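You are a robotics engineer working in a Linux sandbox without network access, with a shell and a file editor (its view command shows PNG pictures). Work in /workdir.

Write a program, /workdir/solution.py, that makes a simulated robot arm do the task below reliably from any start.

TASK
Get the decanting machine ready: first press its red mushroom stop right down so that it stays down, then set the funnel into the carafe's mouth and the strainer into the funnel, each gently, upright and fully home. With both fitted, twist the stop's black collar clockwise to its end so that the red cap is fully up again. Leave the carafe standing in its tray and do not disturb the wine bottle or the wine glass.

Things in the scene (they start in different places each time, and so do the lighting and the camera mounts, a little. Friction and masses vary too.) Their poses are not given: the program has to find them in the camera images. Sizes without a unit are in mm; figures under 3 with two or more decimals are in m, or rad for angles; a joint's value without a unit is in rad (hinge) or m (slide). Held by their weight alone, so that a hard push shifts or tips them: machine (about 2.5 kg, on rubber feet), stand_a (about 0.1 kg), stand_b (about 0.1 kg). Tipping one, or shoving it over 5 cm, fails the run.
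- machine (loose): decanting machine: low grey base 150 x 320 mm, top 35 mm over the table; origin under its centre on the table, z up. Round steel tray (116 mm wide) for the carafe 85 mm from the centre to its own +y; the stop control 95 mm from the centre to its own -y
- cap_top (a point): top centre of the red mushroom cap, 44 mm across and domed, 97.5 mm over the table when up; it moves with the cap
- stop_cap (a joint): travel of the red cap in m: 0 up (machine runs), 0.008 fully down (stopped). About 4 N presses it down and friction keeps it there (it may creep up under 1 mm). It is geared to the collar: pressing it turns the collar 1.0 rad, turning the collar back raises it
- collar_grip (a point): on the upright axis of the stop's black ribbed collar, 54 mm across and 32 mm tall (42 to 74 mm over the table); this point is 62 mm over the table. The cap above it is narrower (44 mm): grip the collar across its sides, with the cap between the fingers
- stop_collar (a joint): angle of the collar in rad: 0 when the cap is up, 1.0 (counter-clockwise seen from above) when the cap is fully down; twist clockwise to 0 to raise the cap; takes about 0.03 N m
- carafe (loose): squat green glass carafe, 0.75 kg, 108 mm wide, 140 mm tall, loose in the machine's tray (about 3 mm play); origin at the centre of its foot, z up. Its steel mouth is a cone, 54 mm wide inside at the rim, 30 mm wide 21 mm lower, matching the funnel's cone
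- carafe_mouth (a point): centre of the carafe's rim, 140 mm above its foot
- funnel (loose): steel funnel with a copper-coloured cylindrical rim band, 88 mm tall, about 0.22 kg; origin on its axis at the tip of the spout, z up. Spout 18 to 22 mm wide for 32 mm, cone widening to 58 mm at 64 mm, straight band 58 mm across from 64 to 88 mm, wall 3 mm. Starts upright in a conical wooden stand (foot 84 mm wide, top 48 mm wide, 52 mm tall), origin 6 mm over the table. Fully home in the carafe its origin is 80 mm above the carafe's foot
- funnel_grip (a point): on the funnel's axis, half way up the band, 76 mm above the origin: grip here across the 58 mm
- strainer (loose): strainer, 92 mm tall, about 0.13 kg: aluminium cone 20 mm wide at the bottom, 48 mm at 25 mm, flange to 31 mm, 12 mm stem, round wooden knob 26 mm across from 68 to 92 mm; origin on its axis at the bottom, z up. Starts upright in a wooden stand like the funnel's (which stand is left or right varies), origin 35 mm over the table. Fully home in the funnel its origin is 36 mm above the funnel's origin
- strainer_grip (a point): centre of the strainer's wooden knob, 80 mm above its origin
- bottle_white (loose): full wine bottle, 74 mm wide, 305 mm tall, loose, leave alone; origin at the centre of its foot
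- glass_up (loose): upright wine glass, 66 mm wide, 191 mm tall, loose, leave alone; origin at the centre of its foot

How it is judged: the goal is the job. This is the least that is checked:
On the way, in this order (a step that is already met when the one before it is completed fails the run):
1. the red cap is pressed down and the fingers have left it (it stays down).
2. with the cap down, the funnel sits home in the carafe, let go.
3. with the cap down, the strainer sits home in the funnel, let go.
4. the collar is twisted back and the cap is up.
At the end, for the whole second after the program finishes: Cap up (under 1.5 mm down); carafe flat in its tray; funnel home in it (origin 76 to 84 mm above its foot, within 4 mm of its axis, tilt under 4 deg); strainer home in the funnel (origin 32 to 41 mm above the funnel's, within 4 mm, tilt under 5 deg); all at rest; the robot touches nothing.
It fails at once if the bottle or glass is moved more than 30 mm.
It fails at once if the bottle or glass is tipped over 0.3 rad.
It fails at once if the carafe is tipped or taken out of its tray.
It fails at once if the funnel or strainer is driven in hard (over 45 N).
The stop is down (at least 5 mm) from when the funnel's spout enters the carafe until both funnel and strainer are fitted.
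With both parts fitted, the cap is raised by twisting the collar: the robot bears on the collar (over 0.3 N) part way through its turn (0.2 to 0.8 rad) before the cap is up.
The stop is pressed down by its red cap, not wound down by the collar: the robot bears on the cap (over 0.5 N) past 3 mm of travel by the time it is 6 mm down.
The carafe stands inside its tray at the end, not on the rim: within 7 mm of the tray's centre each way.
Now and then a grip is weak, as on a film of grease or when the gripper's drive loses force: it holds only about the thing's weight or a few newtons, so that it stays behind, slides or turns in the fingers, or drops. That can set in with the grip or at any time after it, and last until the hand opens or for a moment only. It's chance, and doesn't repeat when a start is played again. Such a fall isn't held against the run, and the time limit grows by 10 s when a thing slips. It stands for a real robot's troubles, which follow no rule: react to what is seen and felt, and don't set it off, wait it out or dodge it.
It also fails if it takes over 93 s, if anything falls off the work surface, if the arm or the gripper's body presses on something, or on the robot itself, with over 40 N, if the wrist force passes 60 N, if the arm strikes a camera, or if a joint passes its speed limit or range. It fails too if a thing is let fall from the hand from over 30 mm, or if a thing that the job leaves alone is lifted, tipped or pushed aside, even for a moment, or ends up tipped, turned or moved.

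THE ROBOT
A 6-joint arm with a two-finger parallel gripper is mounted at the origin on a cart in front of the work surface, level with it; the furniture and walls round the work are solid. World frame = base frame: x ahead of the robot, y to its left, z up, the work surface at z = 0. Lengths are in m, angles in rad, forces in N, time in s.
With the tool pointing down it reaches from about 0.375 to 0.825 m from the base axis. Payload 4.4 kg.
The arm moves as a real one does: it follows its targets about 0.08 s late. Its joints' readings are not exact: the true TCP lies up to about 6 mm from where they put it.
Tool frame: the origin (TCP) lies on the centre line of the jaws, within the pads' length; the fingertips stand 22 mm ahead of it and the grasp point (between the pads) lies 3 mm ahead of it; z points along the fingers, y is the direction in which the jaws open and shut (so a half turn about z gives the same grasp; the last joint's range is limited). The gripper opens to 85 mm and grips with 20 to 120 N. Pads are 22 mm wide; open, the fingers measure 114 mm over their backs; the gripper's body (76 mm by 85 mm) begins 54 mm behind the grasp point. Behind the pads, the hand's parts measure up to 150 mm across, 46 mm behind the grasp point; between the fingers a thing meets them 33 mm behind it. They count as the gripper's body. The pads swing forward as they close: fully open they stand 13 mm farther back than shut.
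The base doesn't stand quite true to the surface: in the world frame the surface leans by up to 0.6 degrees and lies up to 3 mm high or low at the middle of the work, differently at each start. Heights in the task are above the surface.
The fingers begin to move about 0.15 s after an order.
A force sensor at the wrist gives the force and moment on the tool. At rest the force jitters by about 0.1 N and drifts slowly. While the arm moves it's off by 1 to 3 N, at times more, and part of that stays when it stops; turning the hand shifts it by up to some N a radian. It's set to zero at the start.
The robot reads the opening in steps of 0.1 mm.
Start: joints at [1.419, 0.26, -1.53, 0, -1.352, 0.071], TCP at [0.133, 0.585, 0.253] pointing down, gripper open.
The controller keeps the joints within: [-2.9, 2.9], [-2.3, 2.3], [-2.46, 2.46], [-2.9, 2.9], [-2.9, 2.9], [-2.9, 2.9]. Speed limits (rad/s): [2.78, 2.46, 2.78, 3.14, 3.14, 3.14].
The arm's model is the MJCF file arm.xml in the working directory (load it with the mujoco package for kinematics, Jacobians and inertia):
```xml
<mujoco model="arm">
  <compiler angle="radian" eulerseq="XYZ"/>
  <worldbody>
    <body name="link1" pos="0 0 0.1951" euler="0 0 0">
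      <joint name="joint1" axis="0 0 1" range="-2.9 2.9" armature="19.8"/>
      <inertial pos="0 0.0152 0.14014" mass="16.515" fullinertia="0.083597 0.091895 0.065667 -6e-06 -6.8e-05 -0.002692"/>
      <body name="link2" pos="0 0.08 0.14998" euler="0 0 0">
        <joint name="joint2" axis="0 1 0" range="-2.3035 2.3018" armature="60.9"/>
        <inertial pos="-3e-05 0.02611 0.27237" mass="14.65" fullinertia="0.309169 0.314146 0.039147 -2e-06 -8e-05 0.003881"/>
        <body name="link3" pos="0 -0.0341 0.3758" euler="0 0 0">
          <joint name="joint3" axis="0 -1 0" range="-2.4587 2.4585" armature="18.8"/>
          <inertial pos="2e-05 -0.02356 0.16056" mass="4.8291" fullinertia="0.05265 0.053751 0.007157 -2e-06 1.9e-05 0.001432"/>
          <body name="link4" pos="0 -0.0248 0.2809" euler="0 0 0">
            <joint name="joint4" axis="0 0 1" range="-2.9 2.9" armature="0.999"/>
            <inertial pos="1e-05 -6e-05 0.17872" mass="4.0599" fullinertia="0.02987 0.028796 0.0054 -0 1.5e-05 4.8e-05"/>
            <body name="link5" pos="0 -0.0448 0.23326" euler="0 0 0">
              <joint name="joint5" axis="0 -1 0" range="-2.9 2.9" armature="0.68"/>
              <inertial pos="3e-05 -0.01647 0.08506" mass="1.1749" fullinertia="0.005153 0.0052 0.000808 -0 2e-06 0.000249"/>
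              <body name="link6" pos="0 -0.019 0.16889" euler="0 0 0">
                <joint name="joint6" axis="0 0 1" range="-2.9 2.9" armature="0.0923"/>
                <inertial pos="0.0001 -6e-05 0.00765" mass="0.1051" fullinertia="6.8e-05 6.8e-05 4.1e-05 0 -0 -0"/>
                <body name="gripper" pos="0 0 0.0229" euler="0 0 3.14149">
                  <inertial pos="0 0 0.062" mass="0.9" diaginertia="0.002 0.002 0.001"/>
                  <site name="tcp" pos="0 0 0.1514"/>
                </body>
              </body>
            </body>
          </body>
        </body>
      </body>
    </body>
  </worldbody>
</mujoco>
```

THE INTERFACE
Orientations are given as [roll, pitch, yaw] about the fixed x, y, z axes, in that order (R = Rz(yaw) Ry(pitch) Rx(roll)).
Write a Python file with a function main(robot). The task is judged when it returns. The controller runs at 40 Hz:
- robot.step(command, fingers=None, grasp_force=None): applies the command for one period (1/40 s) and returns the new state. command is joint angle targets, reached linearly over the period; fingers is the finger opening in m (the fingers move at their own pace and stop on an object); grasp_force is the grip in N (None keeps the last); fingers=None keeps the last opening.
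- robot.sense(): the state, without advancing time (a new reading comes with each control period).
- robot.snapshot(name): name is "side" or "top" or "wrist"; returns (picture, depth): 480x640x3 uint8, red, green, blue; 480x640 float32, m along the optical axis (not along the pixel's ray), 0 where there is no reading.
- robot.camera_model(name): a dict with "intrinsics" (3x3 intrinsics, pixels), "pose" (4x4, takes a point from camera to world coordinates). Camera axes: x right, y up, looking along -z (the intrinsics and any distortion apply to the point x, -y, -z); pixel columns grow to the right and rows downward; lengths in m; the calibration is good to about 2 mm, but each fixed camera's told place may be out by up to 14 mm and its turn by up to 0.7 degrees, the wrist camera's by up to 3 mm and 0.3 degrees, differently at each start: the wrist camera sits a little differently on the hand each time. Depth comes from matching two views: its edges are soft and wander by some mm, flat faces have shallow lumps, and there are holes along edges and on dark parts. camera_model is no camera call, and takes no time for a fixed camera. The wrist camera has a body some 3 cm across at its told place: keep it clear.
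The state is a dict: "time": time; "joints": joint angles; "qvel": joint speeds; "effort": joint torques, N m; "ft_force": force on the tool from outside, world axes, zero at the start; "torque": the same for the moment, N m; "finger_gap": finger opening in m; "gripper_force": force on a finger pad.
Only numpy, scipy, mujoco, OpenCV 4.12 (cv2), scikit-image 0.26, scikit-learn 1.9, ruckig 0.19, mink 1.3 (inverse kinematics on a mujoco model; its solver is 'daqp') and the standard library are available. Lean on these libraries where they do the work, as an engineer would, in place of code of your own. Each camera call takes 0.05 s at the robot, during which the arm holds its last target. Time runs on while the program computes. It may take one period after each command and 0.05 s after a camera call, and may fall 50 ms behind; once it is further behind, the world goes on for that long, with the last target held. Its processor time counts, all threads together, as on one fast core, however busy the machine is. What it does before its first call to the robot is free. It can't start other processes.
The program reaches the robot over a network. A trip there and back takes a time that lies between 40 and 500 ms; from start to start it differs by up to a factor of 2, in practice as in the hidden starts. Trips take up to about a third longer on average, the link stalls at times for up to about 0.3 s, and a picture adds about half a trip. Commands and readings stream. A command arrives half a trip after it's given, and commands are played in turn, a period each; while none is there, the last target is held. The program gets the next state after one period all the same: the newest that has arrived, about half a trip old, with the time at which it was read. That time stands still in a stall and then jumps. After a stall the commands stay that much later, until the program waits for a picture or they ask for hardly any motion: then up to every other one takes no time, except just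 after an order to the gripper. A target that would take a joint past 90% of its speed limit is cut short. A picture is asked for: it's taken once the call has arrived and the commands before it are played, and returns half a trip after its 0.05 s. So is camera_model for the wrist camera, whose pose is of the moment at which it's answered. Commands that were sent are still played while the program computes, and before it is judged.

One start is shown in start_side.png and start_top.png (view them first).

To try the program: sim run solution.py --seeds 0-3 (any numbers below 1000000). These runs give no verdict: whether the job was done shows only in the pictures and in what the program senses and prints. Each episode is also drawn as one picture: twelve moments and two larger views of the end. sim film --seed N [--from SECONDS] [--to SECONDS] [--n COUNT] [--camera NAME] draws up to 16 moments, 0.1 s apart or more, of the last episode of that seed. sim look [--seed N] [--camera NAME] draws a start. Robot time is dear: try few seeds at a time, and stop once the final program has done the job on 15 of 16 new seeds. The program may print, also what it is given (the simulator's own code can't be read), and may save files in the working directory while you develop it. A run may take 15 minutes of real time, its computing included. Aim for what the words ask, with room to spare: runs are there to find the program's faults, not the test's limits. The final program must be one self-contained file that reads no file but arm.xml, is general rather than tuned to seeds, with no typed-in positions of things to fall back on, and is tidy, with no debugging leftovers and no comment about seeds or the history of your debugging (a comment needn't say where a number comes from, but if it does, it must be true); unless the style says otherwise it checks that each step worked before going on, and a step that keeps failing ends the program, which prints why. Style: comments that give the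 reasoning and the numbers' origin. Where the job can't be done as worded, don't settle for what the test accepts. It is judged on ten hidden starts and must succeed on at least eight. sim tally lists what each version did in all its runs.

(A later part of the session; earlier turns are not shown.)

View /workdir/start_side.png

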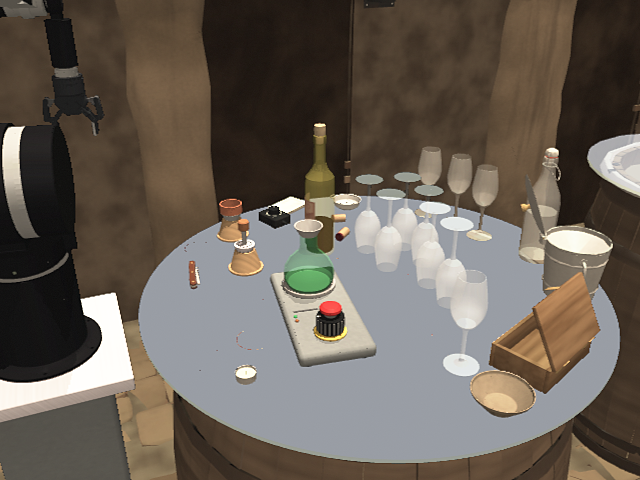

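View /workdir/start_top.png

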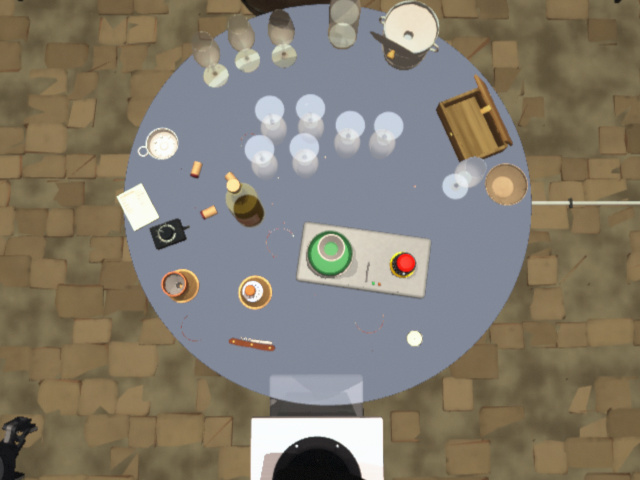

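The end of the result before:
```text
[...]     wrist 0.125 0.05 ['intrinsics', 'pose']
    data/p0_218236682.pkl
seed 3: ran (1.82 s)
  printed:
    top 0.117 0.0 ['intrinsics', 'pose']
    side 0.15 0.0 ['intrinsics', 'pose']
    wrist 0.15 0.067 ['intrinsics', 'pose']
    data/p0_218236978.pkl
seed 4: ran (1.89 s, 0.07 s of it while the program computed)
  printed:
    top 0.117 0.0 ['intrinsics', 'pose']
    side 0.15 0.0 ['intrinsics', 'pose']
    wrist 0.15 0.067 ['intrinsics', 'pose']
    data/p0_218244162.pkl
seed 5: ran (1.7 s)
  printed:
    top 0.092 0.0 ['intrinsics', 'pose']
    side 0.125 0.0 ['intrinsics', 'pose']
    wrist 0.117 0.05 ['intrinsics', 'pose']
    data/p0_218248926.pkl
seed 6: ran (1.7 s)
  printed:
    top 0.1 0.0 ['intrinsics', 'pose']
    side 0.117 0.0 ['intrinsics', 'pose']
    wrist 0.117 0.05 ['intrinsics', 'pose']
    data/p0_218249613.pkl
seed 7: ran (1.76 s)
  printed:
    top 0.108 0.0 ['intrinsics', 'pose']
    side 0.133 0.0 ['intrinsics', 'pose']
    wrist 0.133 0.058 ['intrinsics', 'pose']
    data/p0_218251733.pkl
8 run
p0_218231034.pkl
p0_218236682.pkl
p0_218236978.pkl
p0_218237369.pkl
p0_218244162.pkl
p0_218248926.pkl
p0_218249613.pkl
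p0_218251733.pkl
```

```bash
cd /workdir; cat > v1.py <<'E'
import pickle,glob,numpy as np,cv2
np.set_printoptions(precision=4,suppress=True)
rows=[]
for f in sorted(glob.glob('data/p0_*'))[:4]:
    o=pickle.load(open(f,'rb'))
    rgb,dp,c=o['top'];K=c['intrinsics'];P=c['pose']
    v,u=np.mgrid[:480,:640]
    X=np.stack([(u-K[0,2])/K[0,0]*dp,-(v-K[1,2])/K[1,1]*dp,-dp],-1)@P[:3,:3].T+P[:3,3]
    p=X[(abs(X[...,2])<.04)&(dp>0)&(X[...,0]>.25)]
    A=np.c_[p[:,:2],np.ones(len(p))];k=np.ones(len(p),bool)
    for t in [.015,.01,.006,.005,.005]:
        w=np.linalg.lstsq(A[k],p[k,2],rcond=None)[0];k=abs(A@w-p[:,2])<t
    print(w,(A@w-p[:,2])[k].std())
    h=X[...,2]-X[...,0]*w[0]-X[...,1]*w[1]-w[2]
    z=cv2.applyColorMap(np.clip((h+.01)/.2*255,0,255).astype(np.uint8),cv2.COLORMAP_TURBO);z[dp==0]=0
    rows.append(cv2.resize(np.hstack([rgb[200:330,130:450,::-1],z[200:330,130:450]]),None,fx=3,fy=3,interpolation=cv2.INTER_NEAREST))
cv2.imwrite('v.png',np.vstack(rows))
E
python v1.py
```

View /workdir/v.png

```text
[-0.0104  0.0077  0.0005] 0.002559668421633665
[0.0053 0.0109 0.0106] 0.0025864201952695244
[ 0.006  -0.0062  0.0001] 0.0025710938155326575
[-0.003   0.0067  0.0095] 0.002571072577521304
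```

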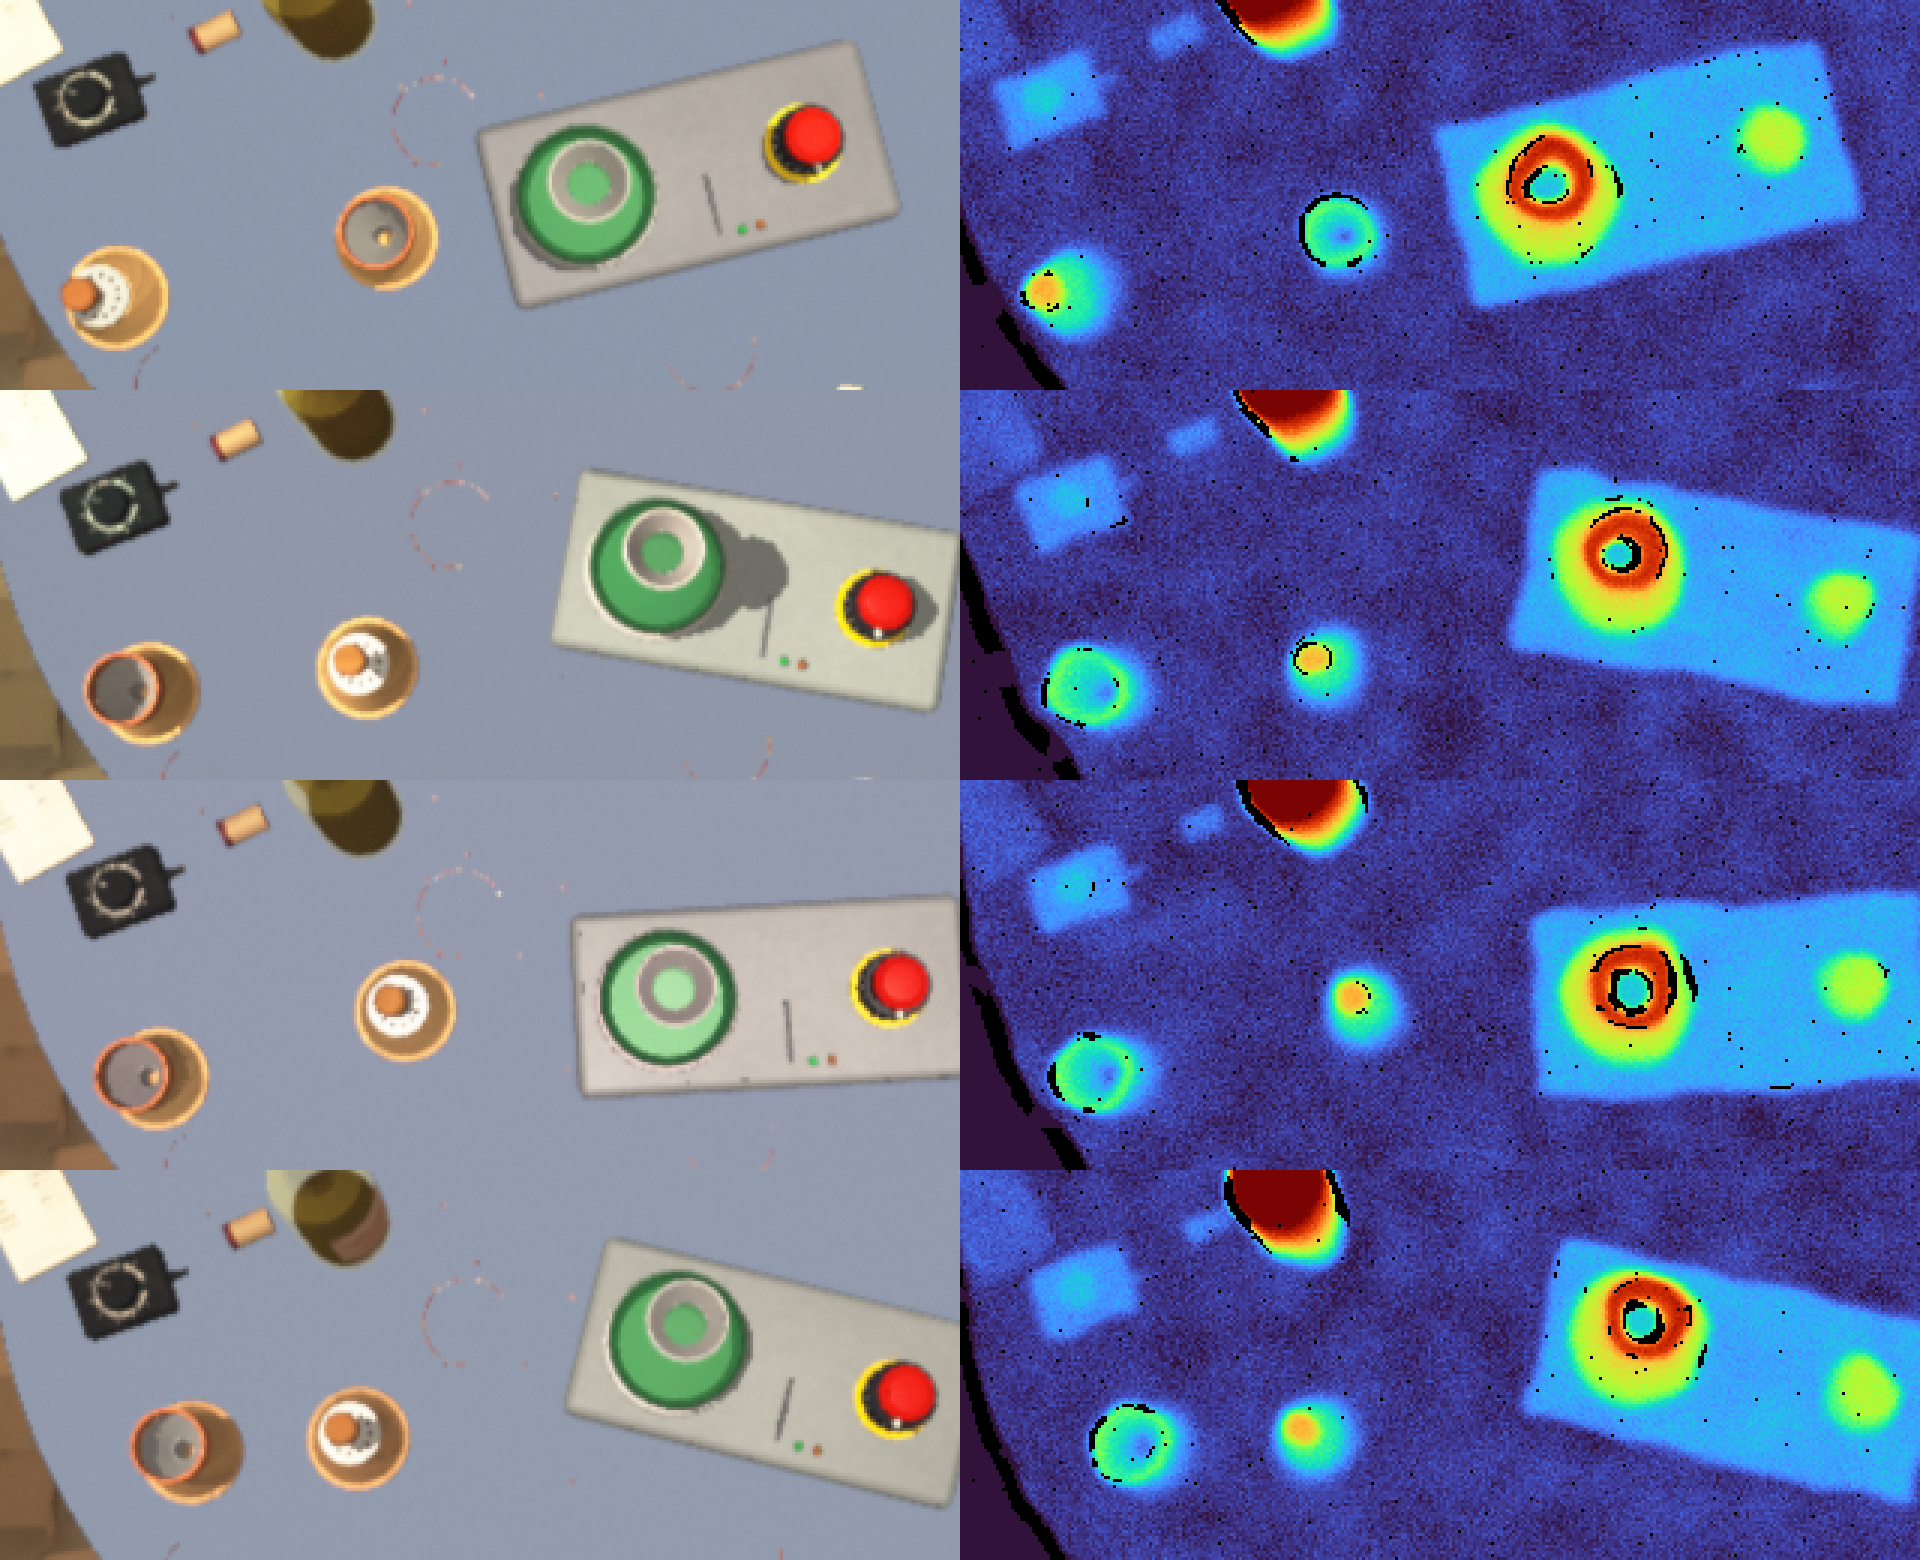

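```bash
cd /workdir; cat > base.py <<'E'
import numpy as np, cv2, mujoco, pickle, time
from scipy import ndimage
from scipy.spatial.transform import Rotation as Rot
from ruckig import InputParameter, Ruckig, Trajectory
DT=0.025
M=mujoco.MjModel.from_xml_path('arm.xml');D=mujoco.MjData(M)
def fk(q):
    D.qpos[:]=q;mujoco.mj_kinematics(M,D)
    T=np.eye(4);T[:3,:3]=D.site_xmat[0].reshape(3,3);T[:3,3]=D.site_xpos[0];return T
def ik(p,R,q):
    q=q.copy();J=np.zeros((6,6))
    for i in range(50):
        T=fk(q);e=np.r_[p-T[:3,3],Rot.from_matrix(R@T[:3,:3].T).as_rotvec()]
        if abs(e).max()<1e-6:break
        mujoco.mj_comPos(M,D);mujoco.mj_jacSite(M,D,J[:3],J[3:],0)
        dq=np.linalg.solve(J.T@J+1e-6*np.eye(6),J.T@e);q+=dq*min(1,.3/abs(dq).max())
    return q
def down(yaw):
    c,s=np.cos(yaw),np.sin(yaw);return np.array([[c,s,0],[s,-c,0],[0,0,-1.]])
def cloud(dp,c):
    K=c['intrinsics'];P=c['pose'];v,u=np.mgrid[:480,:640]
    return np.stack([(u-K[0,2])/K[0,0]*dp,-(v-K[1,2])/K[1,1]*dp,-dp],-1)@P[:3,:3].T+P[:3,3]
def coarse(rgb,dp,c):
    X=cloud(dp,c)
    p=X[(abs(X[...,2])<.04)&(dp>0)&(X[...,0]>.25)][::10]
    A=np.c_[p[:,:2],np.ones(len(p))];k=np.ones(len(p),bool)
    for t in [.015,.01,.006,.005,.005]:
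        w=np.linalg.lstsq(A[k],p[k,2],rcond=None)[0];k=abs(A@w-p[:,2])<t
    h=np.where(dp>0,X[...,2]-X[...,0]*w[0]-X[...,1]*w[1]-w[2],-1)
    hsv=cv2.cvtColor(rgb,cv2.COLOR_RGB2HSV).astype(int);H,S,V=hsv.transpose(2,0,1)
    lab,n=ndimage.label(ndimage.binary_closing(h>.055))
    out={}
    for i in range(1,n+1):
        m=(lab==i)&(h>.055)
        if m.sum()<100:continue
        top=np.percentile(h[m],97);xy=X[m&(h>top-.015)][:,:2].mean(0)
        red=(((H<6)|(H>172))&(S>150))[m].mean();gr=((H>45)&(H<85)&(S>50))[m].mean();org=((H>=6)&(H<25)&(S>80))[m].mean()
        if np.hypot(*xy)>.8 or np.hypot(*xy)<.3:continue
        print(m.sum(),xy.round(3),round(top,3),round(red,2),round(gr,2),round(org,2))
        if red>.3 and .08<top<.115:out['cap']=xy
        elif gr>.3:out['carafe']=xy
        elif m.sum()<1000 and org>.1 and .075<top<.108:out['funnel']=xy
        elif m.sum()<1000 and org>.1 and .108<top<.14:out['strainer']=xy
    return out
E
cat > t1.py <<'E'
from base import *
import glob
for f in sorted(glob.glob('data/p0_*')):
    print(coarse(*pickle.load(open(f,'rb'))['top']))
E
python t1.py
```

```text
765 [ 0.71  -0.332] 0.175 0.0 0.0 0.05
1266 [0.657 0.186] 0.328 0.0 0.0 0.85
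444 [ 0.541 -0.189] 0.101 0.66 0.0 0.03
1646 [ 0.507 -0.016] 0.17 0.0 0.67 0.0
273 [0.477 0.15 ] 0.076 0.0 0.0 0.25
356 [0.434 0.362] 0.127 0.0 0.0 0.4
414 [0.142 0.568] 0.358 0.0 0.0 0.0
{'cap': array([ 0.54095265, -0.18922718]), 'carafe': array([ 0.50749606, -0.01632244]), 'funnel': array([0.47650954, 0.15020095]), 'strainer': array([0.43389879, 0.36167484])}
725 [ 0.699 -0.355] 0.176 0.0 0.0 0.01
1279 [0.674 0.168] 0.325 0.0 0.0 0.85
1517 [ 0.544 -0.077] 0.168 0.0 0.67 0.0
411 [ 0.508 -0.247] 0.099 0.67 0.0 0.09
236 [0.473 0.162] 0.124 0.0 0.0 0.36
415 [0.459 0.348] 0.08 0.0 0.0 0.58
902 [0.157 0.549] 0.397 0.0 0.0 0.03
{'carafe': array([ 0.54360743, -0.07696623]), 'cap': array([ 0.50819419, -0.24664956]), 'strainer': array([0.47296887, 0.16192655]), 'funnel': array([0.45935215, 0.34801475])}
722 [ 0.709 -0.365] 0.174 0.0 0.0 0.04
1212 [0.655 0.157] 0.324 0.0 0.0 0.87
1436 [ 0.504 -0.09 ] 0.168 0.0 0.66 0.0
436 [ 0.507 -0.267] 0.099 0.61 0.0 0.11
281 [0.499 0.122] 0.128 0.0 0.0 0.34
333 [0.445 0.332] 0.078 0.0 0.0 0.62
554 [0.139 0.538] 0.404 0.0 0.0 0.02
{'carafe': array([ 0.5037305 , -0.08953078]), 'cap': array([ 0.50704826, -0.26707751]), 'strainer': array([0.49928299, 0.12218759]), 'funnel': array([0.44526457, 0.33194435])}
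639 [ 0.713 -0.346] 0.178 0.0 0.0 0.02
1254 [0.668 0.185] 0.327 0.0 0.0 0.77
1582 [ 0.57  -0.081] 0.171 0.0 0.67 0.0
520 [ 0.521 -0.252] 0.097 0.56 0.0 0.09
369 [0.485 0.314] 0.078 0.0 0.0 0.57
300 [0.492 0.176] 0.126 0.0 0.0 0.36
687 [0.157 0.553] 0.376 0.0 0.0 0.01
{'carafe': array([ 0.57030603, -0.08139215]), 'cap': array([ 0.52132783, -0.25205987]), 'funnel': array([0.48485883, 0.31405286]), 'strainer': array([0.49179737, 0.17613004])}
669 [ 0.684 -0.344] 0.176 0.0 0.0 0.0
1291 [0.653 0.172] 0.325 0.0 0.0 0.68
1536 [ 0.569 -0.058] 0.171 0.0 0.67 0.0
478 [ 0.521 -0.231] 0.1 0.6 0.0 0.04
307 [0.505 0.163] 0.074 0.0 0.0 0.39
329 [0.44  0.349] 0.124 0.0 0.0 0.33
368 [0.181 0.57 ] 0.338 0.0 0.0 0.0
{'carafe': array([ 0.56949146, -0.05757425]), 'cap': array([ 0.52125443, -0.23136568]), 'strainer': array([0.43982631, 0.34934469])}
588 [ 0.683 -0.341] 0.176 0.0 0.0 0.0
1171 [0.663 0.155] 0.327 0.0 0.0 0.73
1496 [ 0.562 -0.042] 0.17 0.0 0.64 0.0
422 [ 0.534 -0.215] 0.098 0.61 0.0 0.11
360 [0.452 0.363] 0.082 0.0 0.0 0.55
285 [0.444 0.178] 0.126 0.0 0.0 0.33
652 [0.146 0.553] 0.387 0.0 0.0 0.0
{'carafe': array([ 0.56206204, -0.04197477]), 'cap': array([ 0.53437106, -0.21547179]), 'funnel': array([0.4517434, 0.3627622]), 'strainer': array([0.44447212, 0.17814389])}
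671 [ 0.702 -0.348] 0.176 0.0 0.0 0.03
1217 [0.658 0.153] 0.325 0.0 0.0 0.74
1548 [ 0.545 -0.077] 0.17 0.0 0.57 0.0
429 [ 0.526 -0.256] 0.099 0.6 0.0 0.03
318 [0.494 0.131] 0.127 0.0 0.0 0.31
346 [0.421 0.354] 0.077 0.0 0.0 0.54
656 [0.133 0.545] 0.36 0.0 0.0 0.0
{'carafe': array([ 0.54461641, -0.07738492]), 'cap': array([ 0.52626957, -0.25624763]), 'strainer': array([0.49352312, 0.1312259 ]), 'funnel': array([0.42147904, 0.35418017])}
641 [ 0.709 -0.351] 0.175 0.0 0.0 0.04
1192 [0.658 0.167] 0.328 0.0 0.0 0.67
1532 [ 0.556 -0.036] 0.171 0.0 0.69 0.0
457 [ 0.53  -0.212] 0.1 0.63 0.0 0.04
313 [0.508 0.149] 0.074 0.0 0.0 0.41
342 [0.438 0.329] 0.125 0.0 0.0 0.3
116 [0.169 0.56 ] 0.305 0.0 0.0 0.0
{'carafe': array([ 0.55645132, -0.03604636]), 'cap': array([ 0.53044418, -0.21162935]), 'strainer': array([0.43752705, 0.3287585 ])}
```

```bash
cd /workdir; sed -i 's/and .075<top<.108/and .06<top<.105/; s/and .108<top<.14/and .105<top<.14/; /print(m.sum/d' base.py; cat base.py > probe1.py; cat >> probe1.py <<'E'
class Arm:
    def __init__(s,r):
        s.r=r;s.s=r.sense();s.q=s.s['joints'].copy();T=fk(s.q);s.x=np.r_[T[:3,3],np.arctan2(T[1,0],T[0,0])];s.log=[];s.f=None;s.g=None
    def send(s,x):
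        s.x=np.array(x,float);s.q=ik(s.x[:3],down(s.x[3]),s.q);s.s=s.r.step(s.q,s.f,s.g)
        s.log.append(np.r_[s.s['time'],s.x,fk(s.s['joints'])[:3,3],s.s['ft_force'],s.s['torque'],s.s['finger_gap'],s.s['gripper_force']])
    def move(s,x,v=.35,a=.8):
        i=InputParameter(4);i.current_position=list(s.x);i.target_position=list(x);i.max_velocity=[v]*3+[1.5];i.max_acceleration=[a]*3+[4];i.max_jerk=[6]*3+[30]
        tr=Trajectory(4);Ruckig(4).calculate(i,tr)
        for t in np.arange(DT,tr.duration+DT,DT):s.send(tr.at_time(min(t,tr.duration))[0])
    def wait(s,t):
        for i in range(int(t/DT)):s.send(s.x)
def main(robot):
    a=Arm(robot);top=(*robot.snapshot('top'),robot.camera_model('top'));c=coarse(*top);print(c);views=[]
    def look(n):
        a.wait(.3);rgb,d=robot.snapshot('wrist');m=robot.camera_model('wrist');q=robot.sense()['joints']
        views.append((n,rgb,d,m,q));T=np.linalg.inv(fk(q))@m['pose'];print(n,T[:3,3].round(4),Rot.from_matrix(T[:3,:3]).as_rotvec().round(4))
    a.move([.3,.45,.27,.8])
    hs=dict(funnel=.094,strainer=.127,carafe=.178,cap=.0975)
    for n in sorted(c,key=lambda n:-c[n][1]):
        a.move([*c[n],.27,0]);look(n)
        a.move([*c[n],hs[n]+.05,0]);look(n)
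        if n in('cap','carafe'):
            a.move([*c[n],hs[n]+.05,1.4]);look(n)
            a.move([*c[n],hs[n]+.05,-1.4]);look(n)
        a.move([*c[n],.27,0])
    a.f=0;a.wait(1);look('shut')
    pickle.dump(dict(top=top,views=views,log=np.array(a.log),c=c),open('data/p1_%d.pkl'%int(time.time()*1000%1e9),'wb'))
E
sim run probe1.py --seeds 1,2
```

```text
seed 1: ran (30.28 s, 0.1 s of it while the program computed)
  peaks (forces smoothed over 0.04 s; joint_speed as a share of its limit): {'wrist_N': 1.52, 'joint_speed': 0.48}
  printed:
    {'cap': array([ 0.54095265, -0.18922718]), 'carafe': array([ 0.50749606, -0.01632244]), 'funnel': array([0.47650954, 0.15020095]), 'strainer': array([0.43389879, 0.36167484])}
    strainer [ 0.0661  0.0156 -0.1196] [2.0778 2.0806 0.2774]
    strainer [ 0.0661  0.0156 -0.1196] [2.0778 2.0807 0.2774]
    funnel [ 0.0661  0.0156 -0.1196] [2.0777 2.0807 0.2774]
    funnel [ 0.0661  0.0155 -0.1196] [2.0778 2.0806 0.2774]
    carafe [ 0.0661  0.0155 -0.1196] [2.0778 2.0806 0.2774]
    carafe [ 0.0661  0.0155 -0.1196] [2.0778 2.0807 0.2774]
    carafe [ 0.0661  0.0156 -0.1196] [2.0778 2.0807 0.2774]
    carafe [ 0.0661  0.0155 -0.1196] [2.0778 2.0807 0.2774]
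    cap [ 0.0661  0.0156 -0.1196] [2.0778 2.0807 0.2774]
    cap [ 0.0661  0.0156 -0.1196] [2.0778 2.0806 0.2774]
    cap [ 0.0661  0.0156 -0.1196] [2.0778 2.0807 0.2774]
    cap [ 0.0661  0.0156 -0.1196] [2.0778 2.0807 0.2773]
    shut [ 0.0661  0.0156 -0.1196] [2.0778 2.0807 0.2775]
seed 2: ran (29.88 s, 0.1 s of it while the program computed)
  peaks (forces smoothed over 0.04 s; joint_speed as a share of its limit): {'wrist_N': 1.5, 'joint_speed': 0.48}
  printed:
    {'carafe': array([ 0.54360743, -0.07696623]), 'cap': array([ 0.50819419, -0.24664956]), 'strainer': array([0.47296887, 0.16192655]), 'funnel': array([0.45935215, 0.34801475])}
    funnel [ 0.0661  0.0155 -0.1196] [2.0778 2.0806 0.2774]
    funnel [ 0.0661  0.0156 -0.1196] [2.0777 2.0807 0.2774]
    strainer [ 0.0661  0.0156 -0.1196] [2.0777 2.0807 0.2774]
    strainer [ 0.0661  0.0156 -0.1196] [2.0778 2.0806 0.2774]
    carafe [ 0.0661  0.0155 -0.1196] [2.0778 2.0806 0.2774]
    carafe [ 0.0661  0.0156 -0.1196] [2.0777 2.0807 0.2774]
    carafe [ 0.0661  0.0156 -0.1196] [2.0778 2.0807 0.2773]
    carafe [ 0.0661  0.0156 -0.1196] [2.0778 2.0806 0.2774]
    cap [ 0.0661  0.0156 -0.1196] [2.0777 2.0807 0.2774]
    cap [ 0.0661  0.0155 -0.1196] [2.0778 2.0807 0.2774]
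    cap [ 0.0661  0.0155 -0.1196] [2.0778 2.0807 0.2774]
    cap [ 0.0661  0.0156 -0.1196] [2.0778 2.0807 0.2774]
    shut [ 0.0661  0.0155 -0.1196] [2.0778 2.0806 0.2774]
seed 1 drawn, picture: /workdir/pics/film_11_1.png
seed 2 drawn, picture: /workdir/pics/film_11_2.png
2 run
```

```bash
cd /workdir; cat > v2.py <<'E'
from base import *
import glob,sys
f=sorted(glob.glob('data/p1_*'))[int(sys.argv[1])]
o=pickle.load(open(f,'rb'))
ims=[]
for i in [0,1,3,5,9,12]:
    n,rgb,dp,m,q=o['views'][i];X=cloud(dp,m)
    z=cv2.applyColorMap(np.clip((X[...,2]+.01)/.2*255,0,255).astype(np.uint8),cv2.COLORMAP_TURBO);z[dp==0]=0
    ims.append(np.vstack([rgb[...,::-1],z]))
cv2.imwrite('v.png',np.hstack(ims[:3]));cv2.imwrite('v2.png',np.hstack(ims[3:]))
E
python v2.py 0
```

View /workdir/v.png

View /workdir/v2.png

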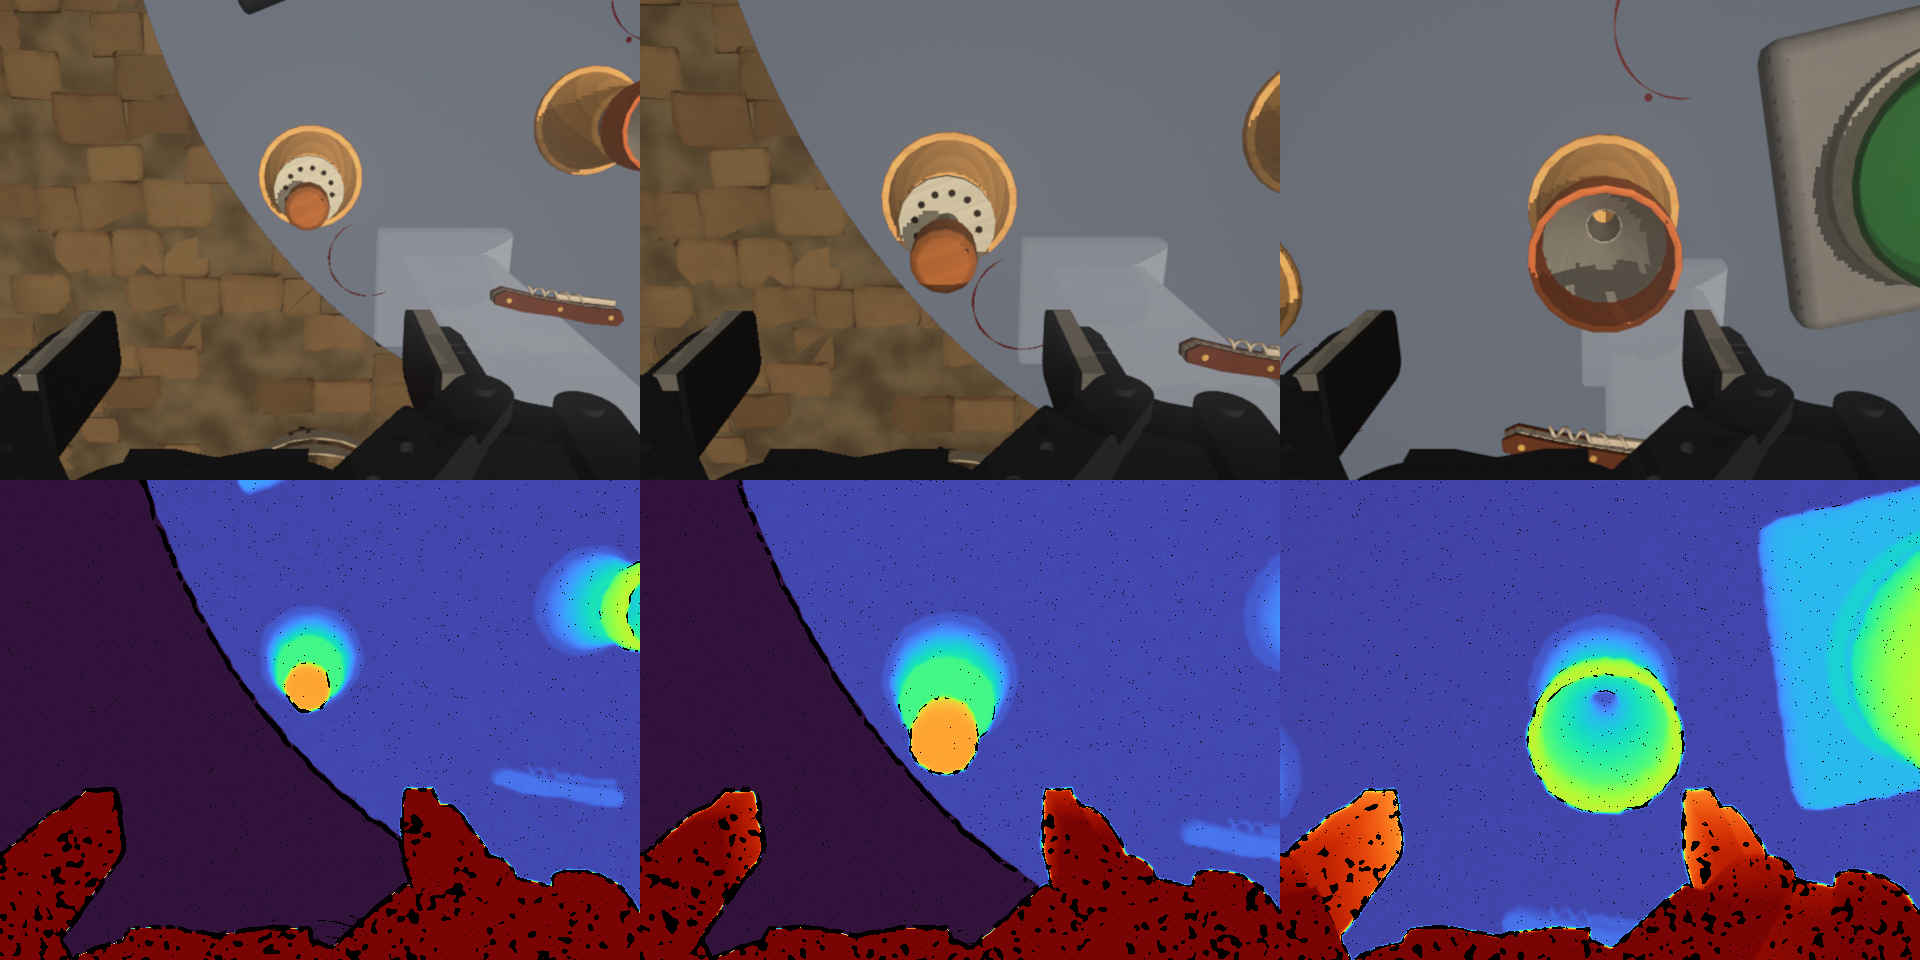

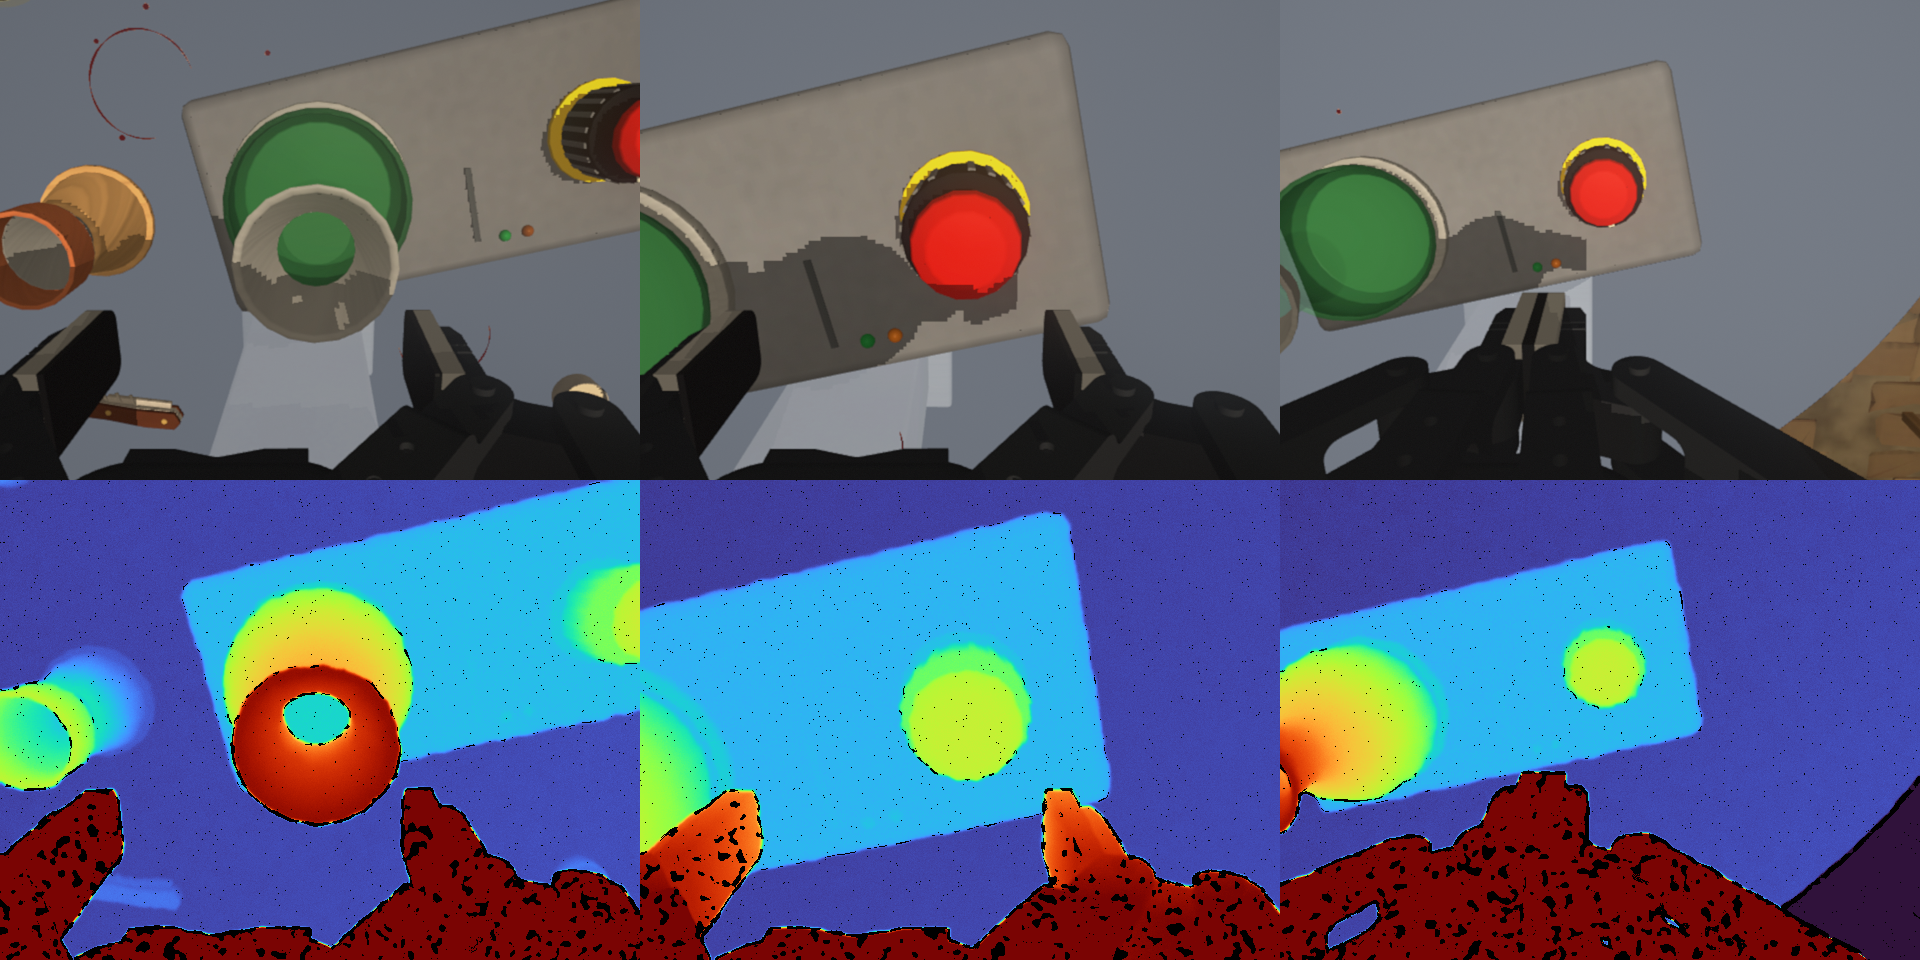

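```bash
cd /workdir; cat > v3.py <<'E'
from base import *
import glob,sys
from scipy.optimize import least_squares
np.set_printoptions(precision=2,suppress=True)
PROF=dict(
 funnel=[(9,32),(26,64),(26,88),(29,88),(29,64),(11,32),(9,0)],
 strainer=[(0,92),(13,92),(13,68),(6,68),(6,31),(24,31),(24,25),(10,0)],
 carafe=[(15,119),(27,140),(30,140)],
 cap=[(0,97.5),(15,96),(22,92),(22,85),(22,74),(27,74),(27,42)])
Z0=dict(funnel=6,strainer=35,carafe=38,cap=0)
def dist(P,prof):
    a=np.array(prof,float)/1000;A=a[:-1];B=a[1:]-A
    d=P[:,None]-A;t=np.clip((d*B).sum(-1)/(B*B).sum(-1),0,1)
    e=d-t[...,None]*B;dd=np.linalg.norm(e,axis=-1);k=dd.argmin(1);i=np.arange(len(P))
    return dd[i,k]*np.sign(e[i,k,0]*B[k,1]-e[i,k,1]*B[k,0])
pl=[]
for f in sorted(glob.glob('data/p1_*')):
  o=pickle.load(open(f,'rb'));row=[]
  for n,rgb,dp,m,q in o['views'][:-1]:
    X=cloud(dp,m);T=fk(q);ok=(dp>0)&((X-T[:3,3])@T[:3,2]>.02)
    p=X[ok];t=p[abs(p[:,2])<.015];A=np.c_[t[:,:2]-o['c'][n],np.ones(len(t))];k=np.ones(len(t),bool)
    for th in [.005,.002,.001,.001]:
        w=np.linalg.lstsq(A[k],t[k,2],rcond=None)[0];k=abs(A@w-t[:,2])<th
    top=(Z0[n]+max(z for r,z in PROF[n]))/1000+w[2]
    p=p[(np.linalg.norm(p[:,:2]-o['c'][n],axis=1)<.07)]
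    xy=p[abs(p[:,2]-top)<.01][:,:2].mean(0)
    s=p[(p[:,2]>top-(.022 if n=='carafe' else .06))&(np.linalg.norm(p[:,:2]-xy,axis=1)<.036)][::3]
    r=least_squares(lambda x:dist(np.c_[np.linalg.norm(s[:,:2]-x[:2],axis=1),s[:,2]-x[2]],PROF[n]),np.r_[xy,Z0[n]/1000+w[2]],loss='cauchy',f_scale=.0007)
    print(n,'plane',w*1000,'fit',r.x*1000,'h',round((r.x[2]-w[2])*1000,2),'res',round(np.median(abs(r.fun))*1000,2),'coarse',(r.x[:2]-o['c'][n])*1000)
    if T[2,3]<.26 and abs(T[1,0])<.1:
        im=np.full((760,480,3),255,np.uint8)
        R=np.linalg.norm(p[:,:2]-r.x[:2],axis=1)*1000;Z=(p[:,2]-w[2]-(p[:,:2]-o['c'][n])@w[:2])*1000
        z0=max(0,top*1000-90)//10*10
        for g in range(0,100,10):cv2.line(im,(0,759-g*8),(480,759-g*8),(220,220,220));cv2.putText(im,str(z0+g),(440,755-g*8),0,.35,(0,0,0));cv2.line(im,(g*8,0),(g*8,760),(220,220,220))
        u=(R*8).astype(int);v=(759-(Z-z0)*8).astype(int);k=(u<480)&(v>=0)&(v<760);im[v[k],u[k]]=0
        cv2.polylines(im,[np.array([(a*8,759-(b+(r.x[2]-w[2])*1000-z0)*8) for a,b in PROF[n]],np.int32)],False,(0,0,255))
        row.append(im)
  pl.append(np.hstack(row))
cv2.imwrite('v.png',np.vstack(pl))
E
python v3.py
```

View /workdir/v.png

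```text
strainer plane [-2.   -1.04  4.66] fit [441.86 351.8   38.14] h 33.48 res 0.67 coarse [ 7.96 -9.88]
strainer plane [-1.25 -0.19  5.03] fit [443.01 352.22  38.58] h 33.55 res 0.55 coarse [ 9.11 -9.45]
funnel plane [-0.53 -3.18  5.24] fit [488.79 131.86  15.97] h 10.73 res 0.5 coarse [ 12.28 -18.35]
funnel plane [-2.97 -3.56  4.13] fit [486.78 132.32  15.  ] h 10.87 res 0.42 coarse [ 10.27 -17.88]
carafe plane [-3.79 -6.1   4.52] fit [514.39 -31.21  43.36] h 38.84 res 0.41 coarse [  6.9  -14.89]
carafe plane [-2.98 -5.96  4.81] fit [514.88 -30.89  43.64] h 38.83 res 0.38 coarse [  7.38 -14.57]
carafe plane [-4.76 -7.78  3.63] fit [514.44 -33.9   42.57] h 38.94 res 0.38 coarse [  6.94 -17.57]
carafe plane [-3.75 -4.97  3.67] fit [517.41 -30.52  42.54] h 38.88 res 0.37 coarse [  9.91 -14.2 ]
cap plane [-5.15 -7.85  5.03] fit [ 552.87 -208.64    5.3 ] h 0.26 res 0.63 coarse [ 11.92 -19.41]
cap plane [-7.22 -6.91  3.31] fit [ 553.09 -207.5     3.54] h 0.23 res 0.52 coarse [ 12.13 -18.28]
cap plane [-6.74 -8.79  3.3 ] fit [ 553.15 -210.95    3.54] h 0.24 res 0.55 coarse [ 12.2  -21.72]
cap plane [-5.35 -5.82  3.52] fit [ 556.61 -206.99    3.7 ] h 0.19 res 0.56 coarse [ 15.65 -17.76]
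funnel plane [9.81 2.95 3.66] fit [447.64 341.56   9.69] h 6.03 res 0.52 coarse [-11.72  -6.45]
funnel plane [8.88 2.54 3.05] fit [450.   342.45   9.28] h 6.23 res 0.62 coarse [-9.35 -5.57]
strainer plane [ 8.01 -0.27  1.28] fit [462.22 159.39  34.94] h 33.65 res 0.65 coarse [-10.75  -2.53]
strainer plane [9.9  0.98 2.7 ] fit [462.76 160.73  36.25] h 33.55 res 0.45 coarse [-10.2  -1.2]
carafe plane [ 8.31 -2.95  1.51] fit [532.63 -80.9   40.75] h 39.24 res 0.41 coarse [-10.98  -3.93]
carafe plane [ 7.59 -2.83  1.18] fit [532.58 -80.31  40.54] h 39.36 res 0.38 coarse [-11.03  -3.35]
carafe plane [ 8.33 -0.28 -0.06] fit [535.62 -82.45  39.23] h 39.29 res 0.38 coarse [-7.98 -5.48]
carafe plane [ 2.3  -0.09 -0.04] fit [533.67 -76.77  39.3 ] h 39.34 res 0.38 coarse [-9.94  0.2 ]
cap plane [ 3.09 -3.47 -1.34] fit [ 494.54 -258.11   -0.9 ] h 0.44 res 0.64 coarse [-13.66 -11.46]
cap plane [ 5.11 -3.89 -0.11] fit [ 496.05 -257.22    0.33] h 0.44 res 0.58 coarse [-12.15 -10.57]
cap plane [ 6.26 -0.78 -1.17] fit [ 499.32 -259.04   -0.79] h 0.39 res 0.56 coarse [ -8.88 -12.39]
cap plane [ 0.27 -0.52 -1.16] fit [ 497.04 -252.88   -0.66] h 0.5 res 0.57 coarse [-11.16  -6.23]
```

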